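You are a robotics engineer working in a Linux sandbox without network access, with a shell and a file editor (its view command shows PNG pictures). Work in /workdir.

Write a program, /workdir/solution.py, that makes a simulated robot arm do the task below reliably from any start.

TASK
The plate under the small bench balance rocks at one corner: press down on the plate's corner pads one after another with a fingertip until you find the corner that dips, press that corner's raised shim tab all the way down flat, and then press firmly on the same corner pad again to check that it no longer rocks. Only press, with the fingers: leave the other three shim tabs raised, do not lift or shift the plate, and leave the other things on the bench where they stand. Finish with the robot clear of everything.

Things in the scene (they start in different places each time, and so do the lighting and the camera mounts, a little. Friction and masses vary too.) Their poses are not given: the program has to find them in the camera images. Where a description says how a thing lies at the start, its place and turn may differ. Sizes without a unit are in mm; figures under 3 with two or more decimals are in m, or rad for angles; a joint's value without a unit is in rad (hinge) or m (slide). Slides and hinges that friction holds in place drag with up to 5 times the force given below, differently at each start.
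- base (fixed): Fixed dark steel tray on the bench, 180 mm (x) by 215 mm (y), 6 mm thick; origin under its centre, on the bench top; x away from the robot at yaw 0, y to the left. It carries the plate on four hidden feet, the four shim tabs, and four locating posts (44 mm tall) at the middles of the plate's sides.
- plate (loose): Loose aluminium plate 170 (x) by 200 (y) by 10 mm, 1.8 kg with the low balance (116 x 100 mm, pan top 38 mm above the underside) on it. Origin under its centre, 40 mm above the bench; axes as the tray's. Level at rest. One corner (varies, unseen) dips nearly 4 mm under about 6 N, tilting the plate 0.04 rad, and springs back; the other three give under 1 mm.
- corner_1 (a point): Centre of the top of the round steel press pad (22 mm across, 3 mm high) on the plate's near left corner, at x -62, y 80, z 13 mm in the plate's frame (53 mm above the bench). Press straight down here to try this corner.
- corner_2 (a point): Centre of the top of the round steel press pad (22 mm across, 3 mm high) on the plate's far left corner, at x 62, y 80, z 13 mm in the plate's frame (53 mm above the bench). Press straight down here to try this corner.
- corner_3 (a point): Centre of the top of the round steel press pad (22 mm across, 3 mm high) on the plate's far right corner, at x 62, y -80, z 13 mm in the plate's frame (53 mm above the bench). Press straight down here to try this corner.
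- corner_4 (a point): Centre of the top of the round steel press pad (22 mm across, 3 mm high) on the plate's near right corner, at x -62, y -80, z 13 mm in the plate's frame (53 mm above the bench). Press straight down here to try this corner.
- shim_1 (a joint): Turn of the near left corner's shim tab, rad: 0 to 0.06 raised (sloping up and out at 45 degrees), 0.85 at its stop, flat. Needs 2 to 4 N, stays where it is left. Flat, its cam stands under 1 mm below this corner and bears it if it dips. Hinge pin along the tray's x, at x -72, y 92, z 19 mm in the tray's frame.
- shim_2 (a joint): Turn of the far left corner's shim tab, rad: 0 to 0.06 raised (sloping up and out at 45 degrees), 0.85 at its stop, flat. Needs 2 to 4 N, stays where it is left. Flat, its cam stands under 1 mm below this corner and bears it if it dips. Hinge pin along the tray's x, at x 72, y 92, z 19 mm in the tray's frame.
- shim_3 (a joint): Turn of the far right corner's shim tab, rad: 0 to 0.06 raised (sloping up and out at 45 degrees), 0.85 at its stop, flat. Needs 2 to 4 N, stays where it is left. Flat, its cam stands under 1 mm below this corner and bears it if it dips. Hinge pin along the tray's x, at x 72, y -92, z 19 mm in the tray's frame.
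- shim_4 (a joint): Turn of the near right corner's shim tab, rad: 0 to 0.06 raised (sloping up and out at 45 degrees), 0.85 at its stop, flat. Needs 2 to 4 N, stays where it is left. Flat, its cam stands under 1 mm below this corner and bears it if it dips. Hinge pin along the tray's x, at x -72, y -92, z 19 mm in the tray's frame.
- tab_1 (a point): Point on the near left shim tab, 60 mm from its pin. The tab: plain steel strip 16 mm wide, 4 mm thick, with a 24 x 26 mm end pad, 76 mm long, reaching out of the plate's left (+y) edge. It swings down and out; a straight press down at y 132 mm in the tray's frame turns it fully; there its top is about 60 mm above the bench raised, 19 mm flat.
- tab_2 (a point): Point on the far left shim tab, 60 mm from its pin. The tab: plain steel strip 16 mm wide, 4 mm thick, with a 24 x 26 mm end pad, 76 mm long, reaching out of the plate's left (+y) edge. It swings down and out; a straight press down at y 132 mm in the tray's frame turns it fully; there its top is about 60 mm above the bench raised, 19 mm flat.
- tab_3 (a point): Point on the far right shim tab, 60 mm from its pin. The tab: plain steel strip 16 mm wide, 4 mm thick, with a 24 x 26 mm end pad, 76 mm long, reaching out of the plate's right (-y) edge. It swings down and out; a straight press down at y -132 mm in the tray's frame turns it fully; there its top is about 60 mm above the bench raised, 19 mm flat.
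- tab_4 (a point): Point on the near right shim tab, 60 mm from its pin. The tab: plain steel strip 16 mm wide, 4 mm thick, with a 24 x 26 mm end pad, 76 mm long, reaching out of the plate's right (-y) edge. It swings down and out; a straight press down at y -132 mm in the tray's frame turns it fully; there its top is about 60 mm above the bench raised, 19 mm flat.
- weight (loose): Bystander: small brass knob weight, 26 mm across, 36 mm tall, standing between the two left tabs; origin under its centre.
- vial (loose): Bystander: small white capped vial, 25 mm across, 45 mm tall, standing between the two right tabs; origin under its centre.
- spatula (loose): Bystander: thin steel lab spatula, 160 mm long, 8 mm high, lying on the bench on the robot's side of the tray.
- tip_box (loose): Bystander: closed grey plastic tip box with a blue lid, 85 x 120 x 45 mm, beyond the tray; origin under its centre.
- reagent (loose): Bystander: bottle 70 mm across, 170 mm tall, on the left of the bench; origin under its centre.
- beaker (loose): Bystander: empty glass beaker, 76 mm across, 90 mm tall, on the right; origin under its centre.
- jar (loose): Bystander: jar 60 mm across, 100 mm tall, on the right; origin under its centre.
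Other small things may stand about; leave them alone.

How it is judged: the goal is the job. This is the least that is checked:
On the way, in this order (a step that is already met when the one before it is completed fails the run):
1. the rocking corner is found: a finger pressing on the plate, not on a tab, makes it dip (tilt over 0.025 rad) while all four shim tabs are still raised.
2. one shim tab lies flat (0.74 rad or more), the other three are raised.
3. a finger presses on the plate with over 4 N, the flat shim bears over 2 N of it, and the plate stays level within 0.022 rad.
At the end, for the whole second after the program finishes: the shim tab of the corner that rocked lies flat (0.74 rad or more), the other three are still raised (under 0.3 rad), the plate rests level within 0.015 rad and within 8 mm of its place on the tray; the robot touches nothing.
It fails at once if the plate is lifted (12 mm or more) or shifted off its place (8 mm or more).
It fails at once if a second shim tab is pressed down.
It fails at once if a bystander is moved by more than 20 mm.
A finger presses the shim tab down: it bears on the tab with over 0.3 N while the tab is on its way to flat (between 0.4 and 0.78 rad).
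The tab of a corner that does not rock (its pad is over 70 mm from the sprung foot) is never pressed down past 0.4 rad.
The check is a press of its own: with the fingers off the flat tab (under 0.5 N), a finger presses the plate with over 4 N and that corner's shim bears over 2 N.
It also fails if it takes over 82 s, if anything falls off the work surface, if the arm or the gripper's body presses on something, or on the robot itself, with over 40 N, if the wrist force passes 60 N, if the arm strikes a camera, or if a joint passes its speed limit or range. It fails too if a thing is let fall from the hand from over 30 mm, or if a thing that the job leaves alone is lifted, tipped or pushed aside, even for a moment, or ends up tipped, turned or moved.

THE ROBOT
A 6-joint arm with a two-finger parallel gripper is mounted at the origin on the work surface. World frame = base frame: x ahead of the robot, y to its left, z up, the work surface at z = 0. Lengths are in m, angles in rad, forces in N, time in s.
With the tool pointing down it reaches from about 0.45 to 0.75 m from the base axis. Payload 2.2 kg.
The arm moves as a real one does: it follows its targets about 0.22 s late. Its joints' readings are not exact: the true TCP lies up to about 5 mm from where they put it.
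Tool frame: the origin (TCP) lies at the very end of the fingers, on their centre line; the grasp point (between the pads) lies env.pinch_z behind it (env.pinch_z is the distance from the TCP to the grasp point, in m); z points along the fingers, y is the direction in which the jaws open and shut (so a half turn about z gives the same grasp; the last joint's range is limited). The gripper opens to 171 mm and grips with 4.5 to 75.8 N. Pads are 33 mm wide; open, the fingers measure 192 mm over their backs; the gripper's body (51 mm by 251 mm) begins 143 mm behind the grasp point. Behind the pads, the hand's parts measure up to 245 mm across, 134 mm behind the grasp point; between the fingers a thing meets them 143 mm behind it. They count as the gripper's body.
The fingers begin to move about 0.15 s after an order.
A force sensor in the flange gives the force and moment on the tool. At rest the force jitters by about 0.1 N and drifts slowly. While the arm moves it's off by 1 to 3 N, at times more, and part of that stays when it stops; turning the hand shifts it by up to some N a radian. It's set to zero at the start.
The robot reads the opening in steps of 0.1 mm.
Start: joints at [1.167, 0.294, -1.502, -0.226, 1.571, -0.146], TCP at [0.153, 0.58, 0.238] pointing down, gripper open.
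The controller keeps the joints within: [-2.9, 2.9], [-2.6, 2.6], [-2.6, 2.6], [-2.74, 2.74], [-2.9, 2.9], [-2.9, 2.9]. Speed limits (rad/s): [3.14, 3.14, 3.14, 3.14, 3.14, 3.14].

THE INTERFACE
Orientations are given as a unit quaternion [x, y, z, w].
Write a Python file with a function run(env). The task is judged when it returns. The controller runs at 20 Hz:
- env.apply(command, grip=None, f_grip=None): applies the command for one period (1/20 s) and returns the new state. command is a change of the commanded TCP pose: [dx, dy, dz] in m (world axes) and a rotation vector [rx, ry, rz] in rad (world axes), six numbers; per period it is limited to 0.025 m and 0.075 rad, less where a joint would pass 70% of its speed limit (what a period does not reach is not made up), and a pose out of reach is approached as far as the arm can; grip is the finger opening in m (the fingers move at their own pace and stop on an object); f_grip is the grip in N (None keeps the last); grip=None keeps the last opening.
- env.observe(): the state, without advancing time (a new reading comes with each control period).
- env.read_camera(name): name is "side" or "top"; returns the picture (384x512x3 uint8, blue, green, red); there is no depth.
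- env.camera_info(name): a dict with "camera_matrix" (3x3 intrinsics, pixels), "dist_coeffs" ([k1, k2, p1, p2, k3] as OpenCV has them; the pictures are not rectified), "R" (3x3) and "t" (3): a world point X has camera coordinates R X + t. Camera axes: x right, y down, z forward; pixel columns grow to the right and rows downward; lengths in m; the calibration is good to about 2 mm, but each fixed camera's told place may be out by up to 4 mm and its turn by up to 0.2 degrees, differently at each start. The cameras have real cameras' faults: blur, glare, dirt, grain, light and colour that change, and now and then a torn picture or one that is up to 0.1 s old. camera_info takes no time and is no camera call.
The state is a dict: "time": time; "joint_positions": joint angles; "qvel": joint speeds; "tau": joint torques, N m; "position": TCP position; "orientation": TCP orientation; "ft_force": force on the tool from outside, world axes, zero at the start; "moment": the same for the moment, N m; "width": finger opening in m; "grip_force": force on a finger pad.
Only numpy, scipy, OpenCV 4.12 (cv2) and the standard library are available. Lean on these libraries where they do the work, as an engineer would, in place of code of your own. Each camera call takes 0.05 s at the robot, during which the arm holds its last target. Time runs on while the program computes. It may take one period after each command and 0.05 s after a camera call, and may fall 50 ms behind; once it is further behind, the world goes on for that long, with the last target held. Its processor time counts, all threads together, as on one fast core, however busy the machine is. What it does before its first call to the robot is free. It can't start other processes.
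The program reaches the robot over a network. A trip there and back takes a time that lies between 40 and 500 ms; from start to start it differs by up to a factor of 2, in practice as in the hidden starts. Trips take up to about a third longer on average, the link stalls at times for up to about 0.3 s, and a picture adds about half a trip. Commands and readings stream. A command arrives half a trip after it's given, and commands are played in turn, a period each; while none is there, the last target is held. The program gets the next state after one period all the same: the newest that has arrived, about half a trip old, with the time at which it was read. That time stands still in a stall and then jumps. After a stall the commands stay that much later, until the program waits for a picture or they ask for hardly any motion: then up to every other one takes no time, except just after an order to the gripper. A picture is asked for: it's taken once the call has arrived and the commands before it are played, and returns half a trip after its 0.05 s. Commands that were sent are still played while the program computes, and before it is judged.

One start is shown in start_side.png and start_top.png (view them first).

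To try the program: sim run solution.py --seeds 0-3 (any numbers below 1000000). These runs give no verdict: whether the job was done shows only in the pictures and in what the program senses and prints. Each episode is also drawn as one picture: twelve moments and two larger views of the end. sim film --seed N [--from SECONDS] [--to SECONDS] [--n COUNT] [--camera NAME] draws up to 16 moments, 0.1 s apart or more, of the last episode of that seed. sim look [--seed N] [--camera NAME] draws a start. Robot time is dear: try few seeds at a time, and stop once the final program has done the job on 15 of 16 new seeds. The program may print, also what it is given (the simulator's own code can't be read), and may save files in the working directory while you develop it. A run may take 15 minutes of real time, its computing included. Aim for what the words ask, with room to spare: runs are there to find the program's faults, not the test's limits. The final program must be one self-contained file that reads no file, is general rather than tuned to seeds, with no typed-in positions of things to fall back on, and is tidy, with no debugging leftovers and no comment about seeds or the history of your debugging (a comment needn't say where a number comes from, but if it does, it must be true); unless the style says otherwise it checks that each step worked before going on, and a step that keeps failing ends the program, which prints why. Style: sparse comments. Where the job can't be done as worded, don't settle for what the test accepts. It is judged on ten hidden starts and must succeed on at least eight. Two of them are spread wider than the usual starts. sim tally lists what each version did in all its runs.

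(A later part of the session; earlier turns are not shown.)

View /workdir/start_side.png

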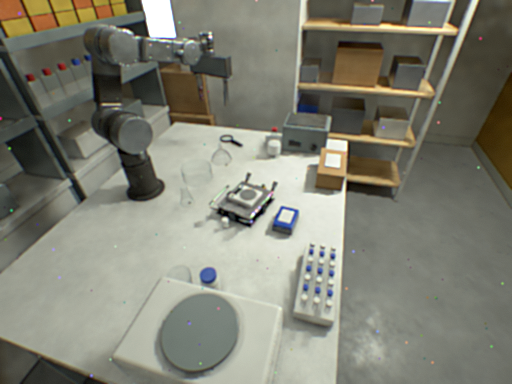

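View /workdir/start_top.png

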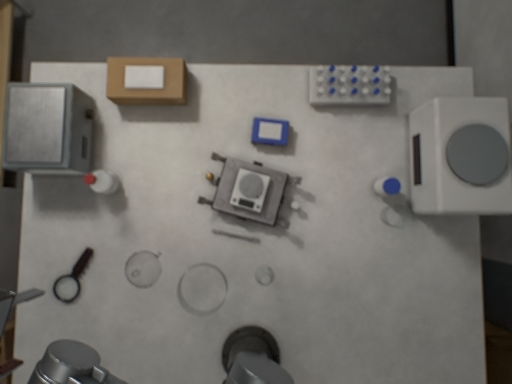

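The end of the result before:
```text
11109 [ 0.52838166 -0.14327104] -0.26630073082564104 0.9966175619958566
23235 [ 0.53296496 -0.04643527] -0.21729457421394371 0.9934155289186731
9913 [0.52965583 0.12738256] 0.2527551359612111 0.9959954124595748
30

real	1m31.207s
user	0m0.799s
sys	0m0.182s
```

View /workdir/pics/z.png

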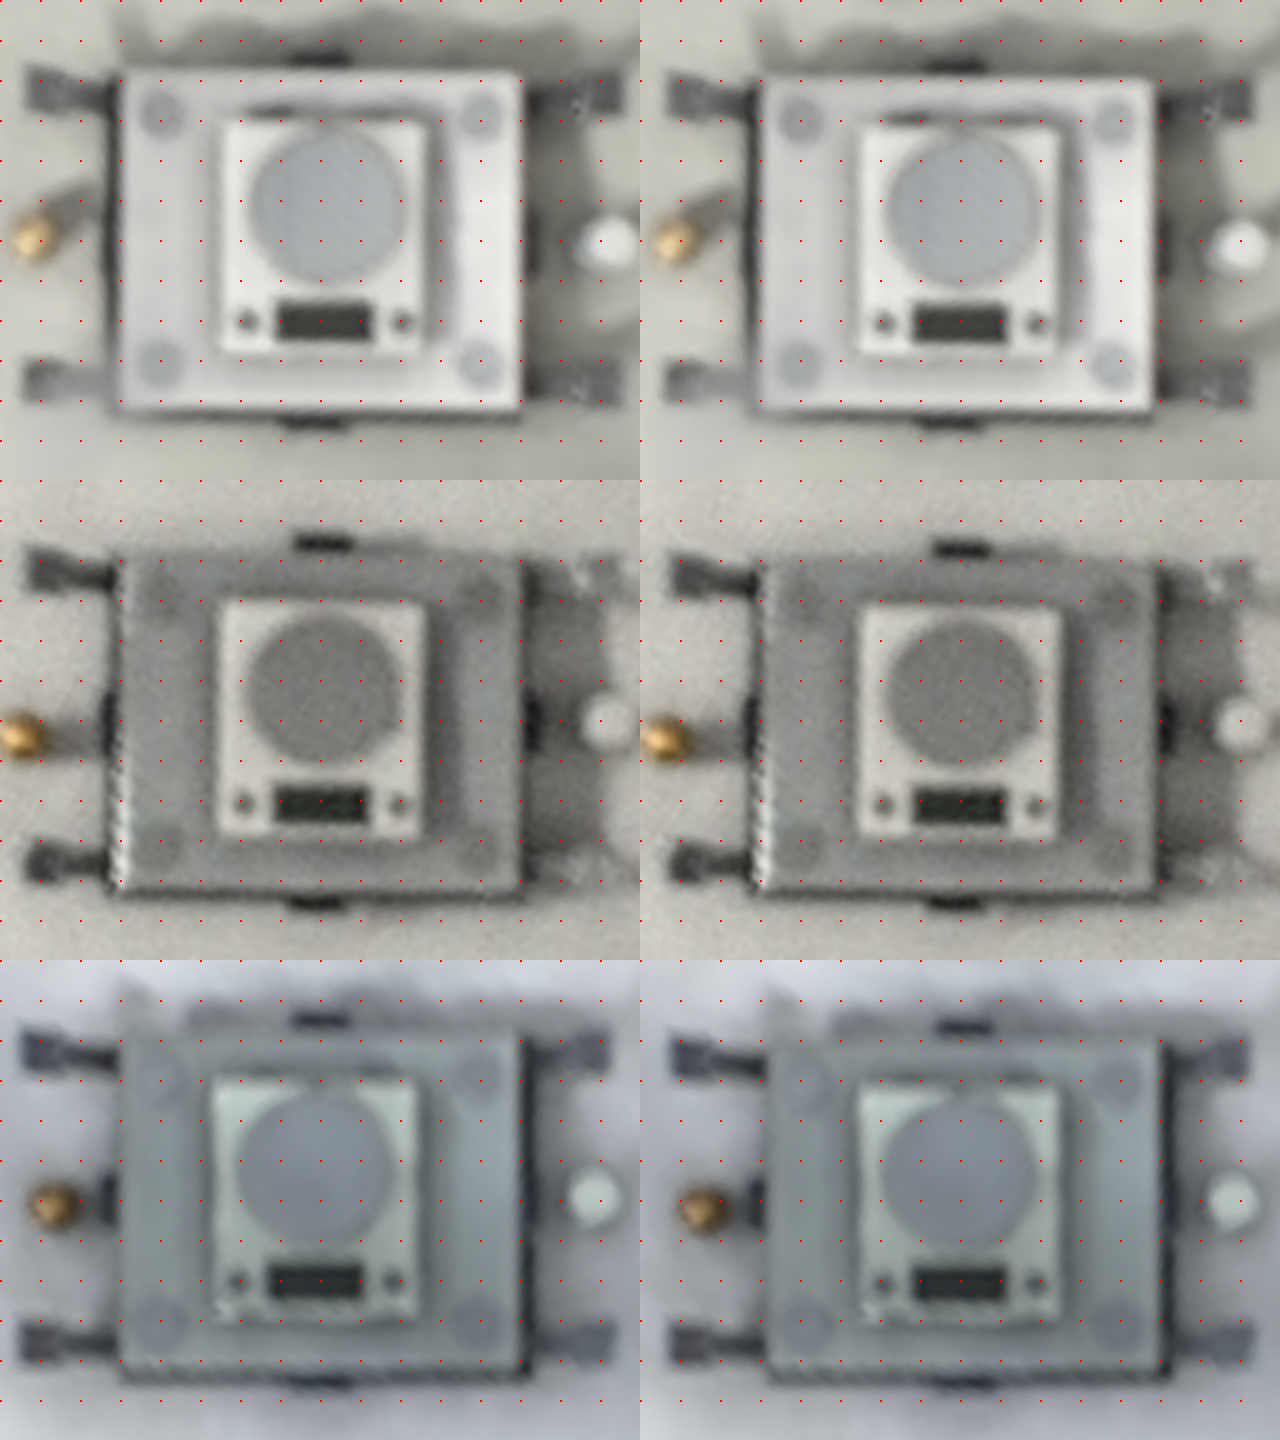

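```bash
cd /workdir; cat > dev/vision.py <<'E'
import cv2
import numpy as np
from scipy.ndimage import map_coordinates
from scipy.optimize import minimize
from scipy.spatial.transform import Rotation

# Shapes in the tray's frame, mm. Boxes: x, y, z, half length, half width; discs: x, y, z, radius.
CORNERS = {1: (-1, 1), 2: (1, 1), 3: (1, -1), 4: (-1, -1)}
PLATE = (0, 0, 50, 85, 100)
BALANCE = (0, 0, 72, 58, 50)
PAN = (14, 0, 78, 38)
DISPLAY = (-42, 0, 73, 9.5, 23.5)
BUTTONS = [(-42, y, 73, 5) for y in (-38, 38)]
POSTS = [(x, 0, 44, 4, 14) for x in (-90, 90)]
PADS = [(62 * sx, 80 * sy, 53, 11) for sx, sy in CORNERS.values()]


def to_world(pose, points):
    return Rotation.from_euler("z", pose[2]).apply(points) + [pose[0], pose[1], 0]


def project(cam, points):
    p = points @ cam["R"].T + cam["t"]
    p = p[:, :2] / p[:, 2:]
    r2 = (p ** 2).sum(1, keepdims=True)
    k1, k2, _, _, k3 = cam["dist_coeffs"]
    k = cam["camera_matrix"]
    return p * (1 + r2 * (k1 + r2 * (k2 + r2 * k3))) * k.diagonal()[:2] + k[:2, 2]


def outline(shape, grow=0.0):
    """Points along a shape's rim in m, moved outward by grow mm."""
    if len(shape) == 4:
        a = np.linspace(0, 2 * np.pi, int(2 * shape[3]), endpoint=False)
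        rim = (shape[3] + grow) * np.exp(1j * a)
    else:
        halves = (shape[3:], shape[:2:-1]) * 2
        rim = np.concatenate([1j ** i * (a + grow + 1j * np.arange(1.5 - b, b, 3))
                              for i, (a, b) in enumerate(halves)])
    return (np.c_[rim.real, rim.imag, 0 * rim.real] + shape[:3]) / 1000


def match_balance(grey, cam):
    """Rough pose and its score, by matching a drawing of the balance in a plan view."""
    cell, half, origin = 0.003, 26, np.array([0.22, -0.54])
    grid = np.mgrid[:230, :360].reshape(2, -1).T * cell + origin
    uv = project(cam, np.c_[grid, np.full(len(grid), BALANCE[2] / 1000)])
    plan = cv2.remap(grey, uv.reshape(230, 360, 2).astype(np.float32), None, cv2.INTER_LINEAR)

    def detail(image):
        return cv2.GaussianBlur(image, (0, 0), 0.8) - cv2.GaussianBlur(image, (0, 0), 4)

    layers = [(BALANCE, 200), (PAN, 140), (DISPLAY, 50)] + [(b, 100) for b in BUTTONS]
    layers = [(outline(shape), shade) for shape, shade in layers]
    plan, best = detail(plan), (-1, None)
    for yaw in np.radians(np.arange(-90, 91, 5)):
        drawing = np.full((2 * half + 1,) * 2, 140, np.uint8)
        for rim, shade in layers:
            p = to_world((0, 0, yaw), rim)[:, 1::-1] / cell + half
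            cv2.fillPoly(drawing, [np.int32(p * 16)], shade, shift=4)
        scores = cv2.matchTemplate(plan, detail(np.float32(drawing)), cv2.TM_CCOEFF_NORMED)
        _, score, _, (col, row) = cv2.minMaxLoc(scores)
        if score > best[0]:
            best = score, np.r_[origin + cell * (np.array([row, col]) + half), yaw]
    return best


def fit_edges(grey, cam, pose):
    """Refine a pose so that the model's rims lie on steps of brightness."""
    shapes = [(BALANCE, 1), (PLATE, 0)] + [(s, -1) for s in [PAN, DISPLAY] + BUTTONS + POSTS + PADS]
    inner, outer = (np.vstack([outline(s, grow) for s, _ in shapes]) for grow in (-1.5, 1.5))
    sign = np.concatenate([np.full(len(outline(s)), k) for s, k in shapes])
    smooth = cv2.resize(cv2.GaussianBlur(grey, (0, 0), 0.6), None, fx=3, fy=3, interpolation=cv2.INTER_CUBIC)
    unit = np.array([0.001, 0.001, 0.01])

    def cost(change):
        a, b = (map_coordinates(smooth, 3 * project(cam, to_world(pose + change * unit, p)).T[::-1] + 1, order=1)
                for p in (inner, outer))
        return -np.arcsinh(np.where(sign, sign * (a - b), abs(a - b)) / 15).mean()

    simplex = np.vstack([np.zeros(3), 2 * np.eye(3)])
    fit = minimize(cost, np.zeros(3), method="Nelder-Mead", options={"initial_simplex": simplex, "xatol": 0.05})
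    return pose + fit.x * unit
E
cat > dev/tv.py <<'E'
import sys,glob,pickle,time;sys.path.insert(0,'dev')
from vision import *
S=[]
for f in sorted(glob.glob('data/g_*')):
    d=pickle.load(open(f,'rb'));S+= [(f,im,d['info']['top']) for im in d['top'][:2]]
S+=[(f,cv2.imread(f),d['info']['top']) for f in sorted(glob.glob('looks/t*'))]
T=[]
for f,im,c in S:
    t=time.process_time();g=np.float32(cv2.cvtColor(im,cv2.COLOR_BGR2GRAY));s,p0=match_balance(g,c);p=fit_edges(g,c,p0);t=time.process_time()-t
    u=project(c,to_world(p,[[0,0,.05]]))[0].astype(int)
    g2=g.copy();g2[u[1]-30:u[1]+30,u[0]-30:u[0]+30]=cv2.blur(g,(31,31))[u[1]-30:u[1]+30,u[0]-30:u[0]+30]
    print(f,round(s,2),round(match_balance(g2,c)[0],2),p.round(4),(p-p0).round(4),round(t,2))
    o=cv2.resize(im[u[1]-50:u[1]+50,u[0]-55:u[0]+55],None,fx=3,fy=3,interpolation=cv2.INTER_CUBIC)
    P=np.vstack([outline(s)[::3] for s in [PLATE]+PADS]+[[.072*a,.132*b,.06] for a,b in CORNERS.values()])
    for q in project(c,to_world(p,P)):
        q=np.round((q-u+[55,50])*3+1).astype(int);cv2.circle(o,tuple(map(int,q)),1,(0,0,255),-1)
    T.append(o)
cv2.imwrite('pics/z.png',np.vstack([np.hstack(T[i:i+6]) for i in range(0,36,6)]))
E
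python3 dev/tv.py
```

View /workdir/pics/z.png

```text
data/g_11109.pkl 0.56 0.39 [ 0.5283 -0.1433 -0.2744] [-0.0007 -0.0023 -0.0126] 0.06
data/g_11109.pkl 0.56 0.38 [ 0.5283 -0.1433 -0.2745] [-0.0007 -0.0023 -0.0127] 0.05
data/g_23235.pkl 0.77 0.43 [ 0.5324 -0.0459 -0.2338] [ 0.0004 -0.0009  0.028 ] 0.04
data/g_23235.pkl 0.76 0.42 [ 0.5323 -0.046  -0.2309] [ 0.0003 -0.001   0.0309] 0.05
data/g_9913.pkl 0.7 0.49 [0.5293 0.1277 0.2576] [ 0.0003 -0.0013 -0.0042] 0.05
data/g_9913.pkl 0.7 0.49 [0.5293 0.1277 0.2578] [ 0.0003 -0.0013 -0.004 ] 0.05
looks/t100.png 0.71 0.49 [ 0.57    0.0321 -0.2556] [-0.001  -0.0009  0.0062] 0.04
looks/t101.png 0.73 0.49 [ 0.5441 -0.0354  0.0175] [0.0031 0.0006 0.0175] 0.04
looks/t102.png 0.5 0.45 [ 0.5034  0.0235 -0.1094] [-0.0016  0.0025  0.0651] 0.05
looks/t103.png 0.69 0.42 [0.6199 0.0145 0.1969] [ 0.0009 -0.0005  0.0224] 0.04
looks/t104.png 0.63 0.51 [ 0.5506  0.0078 -0.2352] [0.0006 0.0018 0.0266] 0.05
looks/t105.png 0.43 0.41 [ 0.7274 -0.1347  0.2762] [0.0004 0.0003 0.0144] 0.05
looks/t106.png 0.71 0.56 [ 0.6268 -0.0435 -0.0156] [-0.0012 -0.0015 -0.0156] 0.05
looks/t107.png 0.68 0.43 [0.5466 0.0009 0.1226] [-0.0004  0.0009  0.0353] 0.04
looks/t108.png 0.42 0.42 [ 0.6609 -0.1524  0.1124] [-0.0001  0.0006  0.0252] 0.05
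looks/t109.png 0.46 0.43 [ 0.627   0.0073 -0.1355] [0.002  0.0013 0.039 ] 0.05
looks/t110.png 0.74 0.43 [ 0.5861  0.0987 -0.009 ] [ 0.0001 -0.0003 -0.009 ] 0.04
looks/t111.png 0.64 0.5 [ 0.5996 -0.0331  0.0885] [ 0.0016 -0.0001  0.0013] 0.04
looks/t112.png 0.68 0.45 [ 0.5564  0.1432 -0.3083] [ 0.0004 -0.0008  0.0407] 0.05
looks/t113.png 0.68 0.49 [ 0.5326 -0.1772  0.0481] [0.0006 0.0028 0.0481] 0.05
looks/t114.png 0.75 0.44 [ 0.599  -0.0844  0.0819] [ 0.001  -0.0004 -0.0054] 0.04
looks/t115.png 0.71 0.5 [ 0.5433 -0.088   0.1738] [-0.0007  0.002  -0.0007] 0.04
looks/t116.png 0.67 0.53 [0.61   0.052  0.2612] [ 0.      0.001  -0.0006] 0.04
looks/t117.png 0.67 0.53 [ 0.5216 -0.0991 -0.0856] [-0.0014  0.0029  0.0017] 0.05
looks/t118.png 0.67 0.51 [ 0.5573  0.1595 -0.1443] [ 0.0013 -0.0025  0.0302] 0.05
looks/t119.png 0.62 0.45 [ 0.5258  0.0284 -0.2195] [0.0028 0.0014 0.0423] 0.05
looks/t120.png 0.54 0.49 [ 0.6117 -0.037   0.0845] [ 0.0017  0.002  -0.0028] 0.05
looks/t121.png 0.69 0.51 [0.5291 0.0249 0.0401] [0.0001 0.0009 0.0401] 0.05
looks/t122.png 0.42 0.49 [ 5.954e-01 -5.000e-04 -1.598e-01] [-0.0026 -0.0005  0.0147] 0.05
looks/t123.png 0.55 0.52 [ 0.5272 -0.0121 -0.1919] [-0.0018 -0.0001 -0.0173] 0.05
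looks/t124.png 0.69 0.46 [0.5225 0.0531 0.1253] [-0.0005  0.0021  0.038 ] 0.05
looks/t125.png 0.7 0.46 [ 0.6068  0.0369 -0.173 ] [-0.0002 -0.0021  0.0015] 0.05
looks/t126.png 0.5 0.48 [0.7254 0.0208 0.4692] [-0.0016  0.0028  0.1201] 0.05
looks/t127.png 0.66 0.42 [ 0.5183 -0.0276  0.1996] [-0.0017  0.0024  0.0251] 0.05
looks/t128.png 0.58 0.43 [ 0.6137  0.0598 -0.0668] [ 0.0007 -0.0002  0.0205] 0.05
looks/t129.png 0.74 0.47 [ 0.5881 -0.0069  0.2245] [-0.0009  0.0021  0.05  ] 0.05
```

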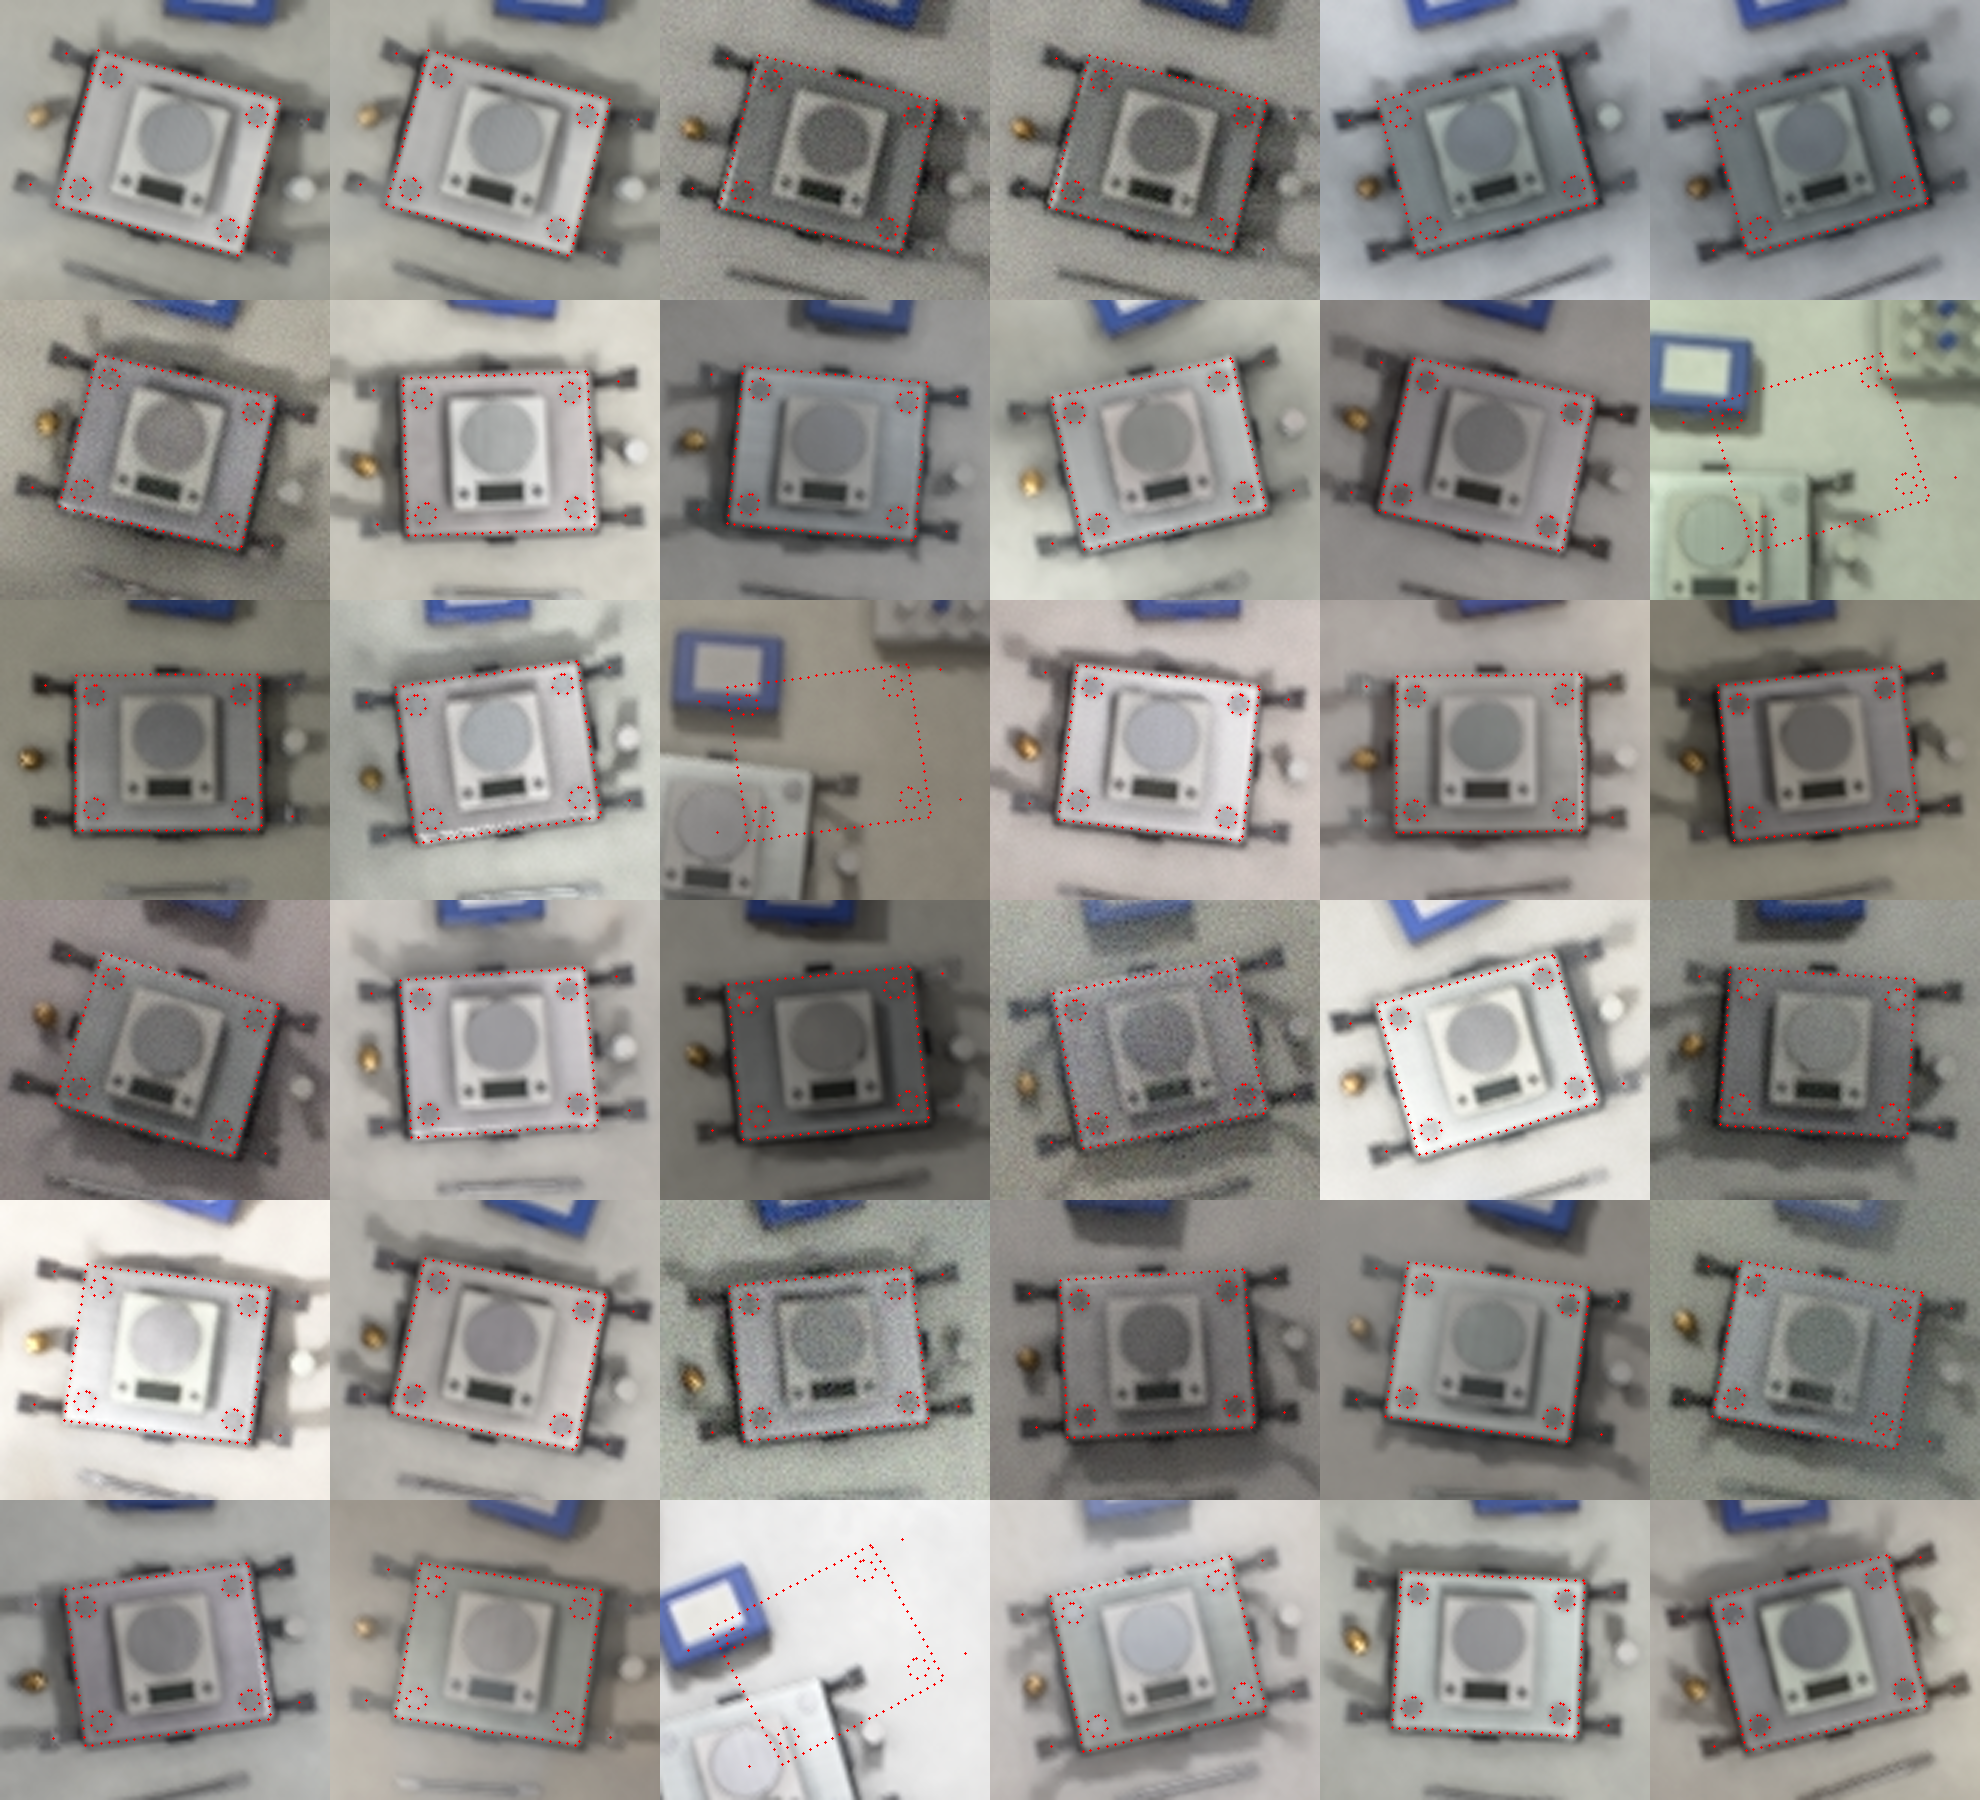

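```bash
cd /workdir; python3 - <<'E'
s=open('dev/vision.py').read()
s=s[:s.index('def match_balance')]+'''def rough_poses(grey, cam, count=6):
    """The best matches of a drawing of the balance's front panel in a plan view of the bench."""
    cell, half, size, origin = 0.003, 16, (230, 360), np.array([0.22, -0.54])
    grid = np.indices(size).reshape(2, -1).T * cell + origin
    uv = project(cam, np.c_[grid, np.full(len(grid), BALANCE[2] / 1000)])
    plan = cv2.remap(grey, np.float32(uv.reshape(*size, 2)), None, cv2.INTER_LINEAR)
    panel = np.array([PANEL[0] / 1000, 0, 0])

    def draw(yaw, layers):
        image = np.zeros((2 * half + 1,) * 2, np.uint8)
        for shape, shade in layers:
            rim = to_world((0, 0, yaw), outline(shape, -1) - panel)[:, 1::-1] / cell + half
            cv2.fillPoly(image, [np.int32(rim * 16)], shade, shift=4)
        return np.float32(image)

    yaws = np.radians(np.arange(-90, 91, 5))
    marks = [(PAN, 40), (DISPLAY, 150)] + [(b, 100) for b in BUTTONS]
    scores = np.nan_to_num([cv2.matchTemplate(plan, -cv2.GaussianBlur(draw(yaw, marks), (0, 0), 1),
                                              cv2.TM_CCOEFF_NORMED, mask=draw(yaw, [(PANEL, 1)]))
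                            for yaw in yaws], posinf=0, neginf=0)
    best = scores.max(0)
    for _ in range(count):
        col, row = cv2.minMaxLoc(best)[3]
        cv2.circle(best, (col, row), 8, -1, -1)
        yaw = yaws[scores[:, row, col].argmax()]
        x, y = origin + cell * (np.array([row, col]) + half)
        yield np.r_[to_world((x, y, yaw), -panel)[:2], yaw]


def fit_edges(grey, cam, pose):
    """Refine a pose so that the model's rims lie on steps of brightness; returns quality and pose."""
    shapes = [(BALANCE, 1), (PLATE, 0)] + [(s, -1) for s in [PAN, DISPLAY] + BUTTONS + POSTS + PADS]
    inner, outer = (np.vstack([outline(s, grow) for s, _ in shapes]) for grow in (-1.5, 1.5))
    sign = np.concatenate([np.full(len(outline(s)), k) for s, k in shapes])
    fine = cv2.resize(grey, None, fx=3, fy=3, interpolation=cv2.INTER_CUBIC)
    unit = np.array([0.001, 0.001, 0.01])

    def steps(change):
        a, b = (map_coordinates(fine, 3 * project(cam, to_world(pose + change * unit, p)).T[::-1] + 1, order=1)
                for p in (inner, outer))
        return np.where(sign, sign * (a - b), abs(a - b)) / (a.mean() + 1)

    fit = minimize(lambda change: -np.arcsinh(10 * steps(change)).mean(), np.zeros(3), method="Nelder-Mead",
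                   options={"initial_simplex": np.vstack([np.zeros(3), 2 * np.eye(3)]), "xatol": 0.05})
    return np.tanh(50 * steps(fit.x)[sign != 0]).mean(), pose + fit.x * unit
'''
s=s.replace('PAN = ','PANEL = (-30, 0, 72, 26, 46)\nPAN = ')
open('dev/vision.py','w').write(s)
t=open('dev/tv.py').read()
a=t.index('    t=time');b=t.index('    o=cv2')
t=t[:a]+'''    t=time.process_time();g=cv2.GaussianBlur(np.float32(cv2.cvtColor(im,cv2.COLOR_BGR2GRAY)),(0,0),.6);R=list(rough_poses(g,c));F=[fit_edges(g,c,p) for p in R];t=time.process_time()-t
    s,p=max(F,key=lambda f:f[0]);u=project(c,to_world(p,[[0,0,.05]]))[0].astype(int)
    print(f,np.round([f[0] for f in F],2),p.round(4),(p-R[0]).round(4),round(t,2))
'''+t[b:]
open('dev/tv.py','w').write(t)
E
python3 dev/tv.py
```

View /workdir/pics/z.png

```text
data/g_11109.pkl [0.93 0.03 0.2  0.15 0.07 0.12] [ 0.5283 -0.1434 -0.2744] [ 0.0004 -0.0006 -0.0126] 0.59
data/g_11109.pkl [0.93 0.03 0.2  0.15 0.03 0.12] [ 0.5283 -0.1434 -0.2743] [ 0.0004 -0.0006 -0.0125] 0.56
data/g_23235.pkl [0.99 0.15 0.05 0.31 0.06 0.1 ] [ 0.5322 -0.046  -0.2334] [0.0012 0.0008 0.0284] 0.53
data/g_23235.pkl [0.98 0.08 0.1  0.16 0.05 0.12] [ 0.5322 -0.0461 -0.2304] [0.0012 0.0007 0.0314] 0.53
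data/g_9913.pkl [0.83 0.11 0.1  0.08 0.09 0.12] [0.5292 0.1275 0.2559] [-0.0018 -0.0002 -0.0059] 0.55
data/g_9913.pkl [0.83 0.1  0.08 0.09 0.1  0.11] [0.5292 0.1275 0.2552] [-0.0018 -0.0003 -0.0066] 0.54
looks/t100.png [0.93 0.09 0.14 0.12 0.12 0.06] [ 0.5699  0.032  -0.257 ] [-0.0001  0.0008  0.0048] 0.56
looks/t101.png [0.81 0.08 0.16 0.12 0.05 0.13] [ 0.5441 -0.0353  0.0177] [0.0001 0.0007 0.0177] 0.55
looks/t102.png [0.93 0.03 0.14 0.11 0.1  0.11] [ 0.5032  0.0236 -0.109 ] [-0.0017 -0.0007 -0.0218] 0.57
looks/t103.png [ 0.84  0.09  0.12 -0.04  0.09  0.08] [0.6198 0.0144 0.1971] [0.0013 0.0002 0.0225] 0.54
looks/t104.png [0.88 0.13 0.06 0.2  0.09 0.09] [ 0.5505  0.0078 -0.2355] [0.0015 0.0006 0.0263] 0.54
looks/t105.png [0.63 0.01 0.2  0.07 0.12 0.13] [ 0.6203 -0.019  -0.0351] [ 0.0013 -0.001  -0.0351] 0.56
looks/t106.png [0.96 0.19 0.05 0.09 0.31 0.  ] [ 0.6266 -0.0435 -0.0152] [-0.0014  0.0015 -0.0152] 0.55
looks/t107.png [0.81 0.1  0.14 0.27 0.06 0.07] [0.5466 0.0009 0.1224] [-0.0003  0.0013  0.0351] 0.54
looks/t108.png [0.54 0.12 0.1  0.15 0.03 0.14] [ 0.5664 -0.023  -0.1354] [0.0018 0.0032 0.0392] 0.54
looks/t109.png [0.71 0.15 0.1  0.18 0.08 0.2 ] [ 0.6271  0.0073 -0.1351] [-0.0005  0.0005  0.0395] 0.54
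looks/t110.png [0.94 0.06 0.23 0.08 0.09 0.08] [ 0.5861  0.0988 -0.0104] [ 0.0001 -0.0002 -0.0104] 0.53
looks/t111.png [0.92 0.05 0.27 0.13 0.18 0.06] [ 0.5996 -0.0329  0.0881] [0.0017 0.0005 0.0008] 0.55
looks/t112.png [0.96 0.1  0.08 0.18 0.09 0.08] [ 0.5562  0.1431 -0.309 ] [0.002  0.0003 0.0401] 0.53
looks/t113.png [0.94 0.16 0.12 0.09 0.22 0.09] [ 0.5327 -0.1771  0.0479] [-0.0023  0.0029  0.0479] 0.52
looks/t114.png [0.7  0.08 0.17 0.09 0.16 0.19] [ 0.5988 -0.0846  0.0824] [0.0008 0.0054 0.0824] 0.48
looks/t115.png [0.89 0.23 0.16 0.12 0.1  0.1 ] [ 0.5432 -0.088   0.1742] [-0.0003 -0.0002 -0.0004] 0.47
looks/t116.png [0.83 0.14 0.11 0.21 0.06 0.19] [0.61   0.0519 0.2613] [ 0.0011 -0.0008 -0.0005] 0.51
looks/t117.png [0.58 0.03 0.15 0.18 0.13 0.14] [ 0.5213 -0.0988 -0.0861] [-0.0017 -0.0028 -0.0861] 0.55
looks/t118.png [0.84 0.21 0.02 0.04 0.01 0.08] [ 0.5574  0.1593 -0.1453] [ 0.0018 -0.0005  0.0292] 0.53
looks/t119.png [0.87 0.02 0.13 0.08 0.16 0.21] [ 0.5258  0.0284 -0.2199] [ 0.0003 -0.0024 -0.0454] 0.58
looks/t120.png [0.82 0.21 0.09 0.22 0.19 0.07] [ 0.6118 -0.0369  0.0845] [-0.0011 -0.0005 -0.0027] 0.54
looks/t121.png [0.98 0.   0.08 0.1  0.06 0.09] [0.529  0.0248 0.0394] [-0.      0.0038  0.0394] 0.55
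looks/t122.png [0.84 0.16 0.03 0.12 0.1  0.07] [ 0.5952 -0.0006 -0.1608] [0.0006 0.0016 0.0138] 0.56
looks/t123.png [0.93 0.05 0.06 0.18 0.16 0.09] [ 0.527  -0.012  -0.1922] [-0.0015 -0.0008 -0.0177] 0.53
looks/t124.png [0.91 0.12 0.33 0.13 0.11 0.07] [0.5226 0.0531 0.1248] [ 0.003  -0.0031 -0.0497] 0.53
looks/t125.png [0.7  0.16 0.11 0.1  0.19 0.12] [ 0.6067  0.0368 -0.1733] [ 0.0002 -0.      0.0012] 0.57
looks/t126.png [0.63 0.11 0.14 0.04 0.25 0.09] [0.5899 0.1038 0.2602] [-0.0011  0.     -0.0016] 0.56
looks/t127.png [0.59 0.12 0.12 0.16 0.1  0.17] [ 0.5182 -0.0276  0.1995] [-0.0014  0.0032  0.0249] 0.56
looks/t128.png [0.86 0.06 0.08 0.23 0.   0.16] [ 0.6138  0.0598 -0.0668] [0.0009 0.0024 0.0204] 0.57
looks/t129.png [0.95 0.03 0.1  0.13 0.07 0.04] [ 0.5881 -0.0069  0.2248] [ 0.0001  0.0004 -0.037 ] 0.55
```

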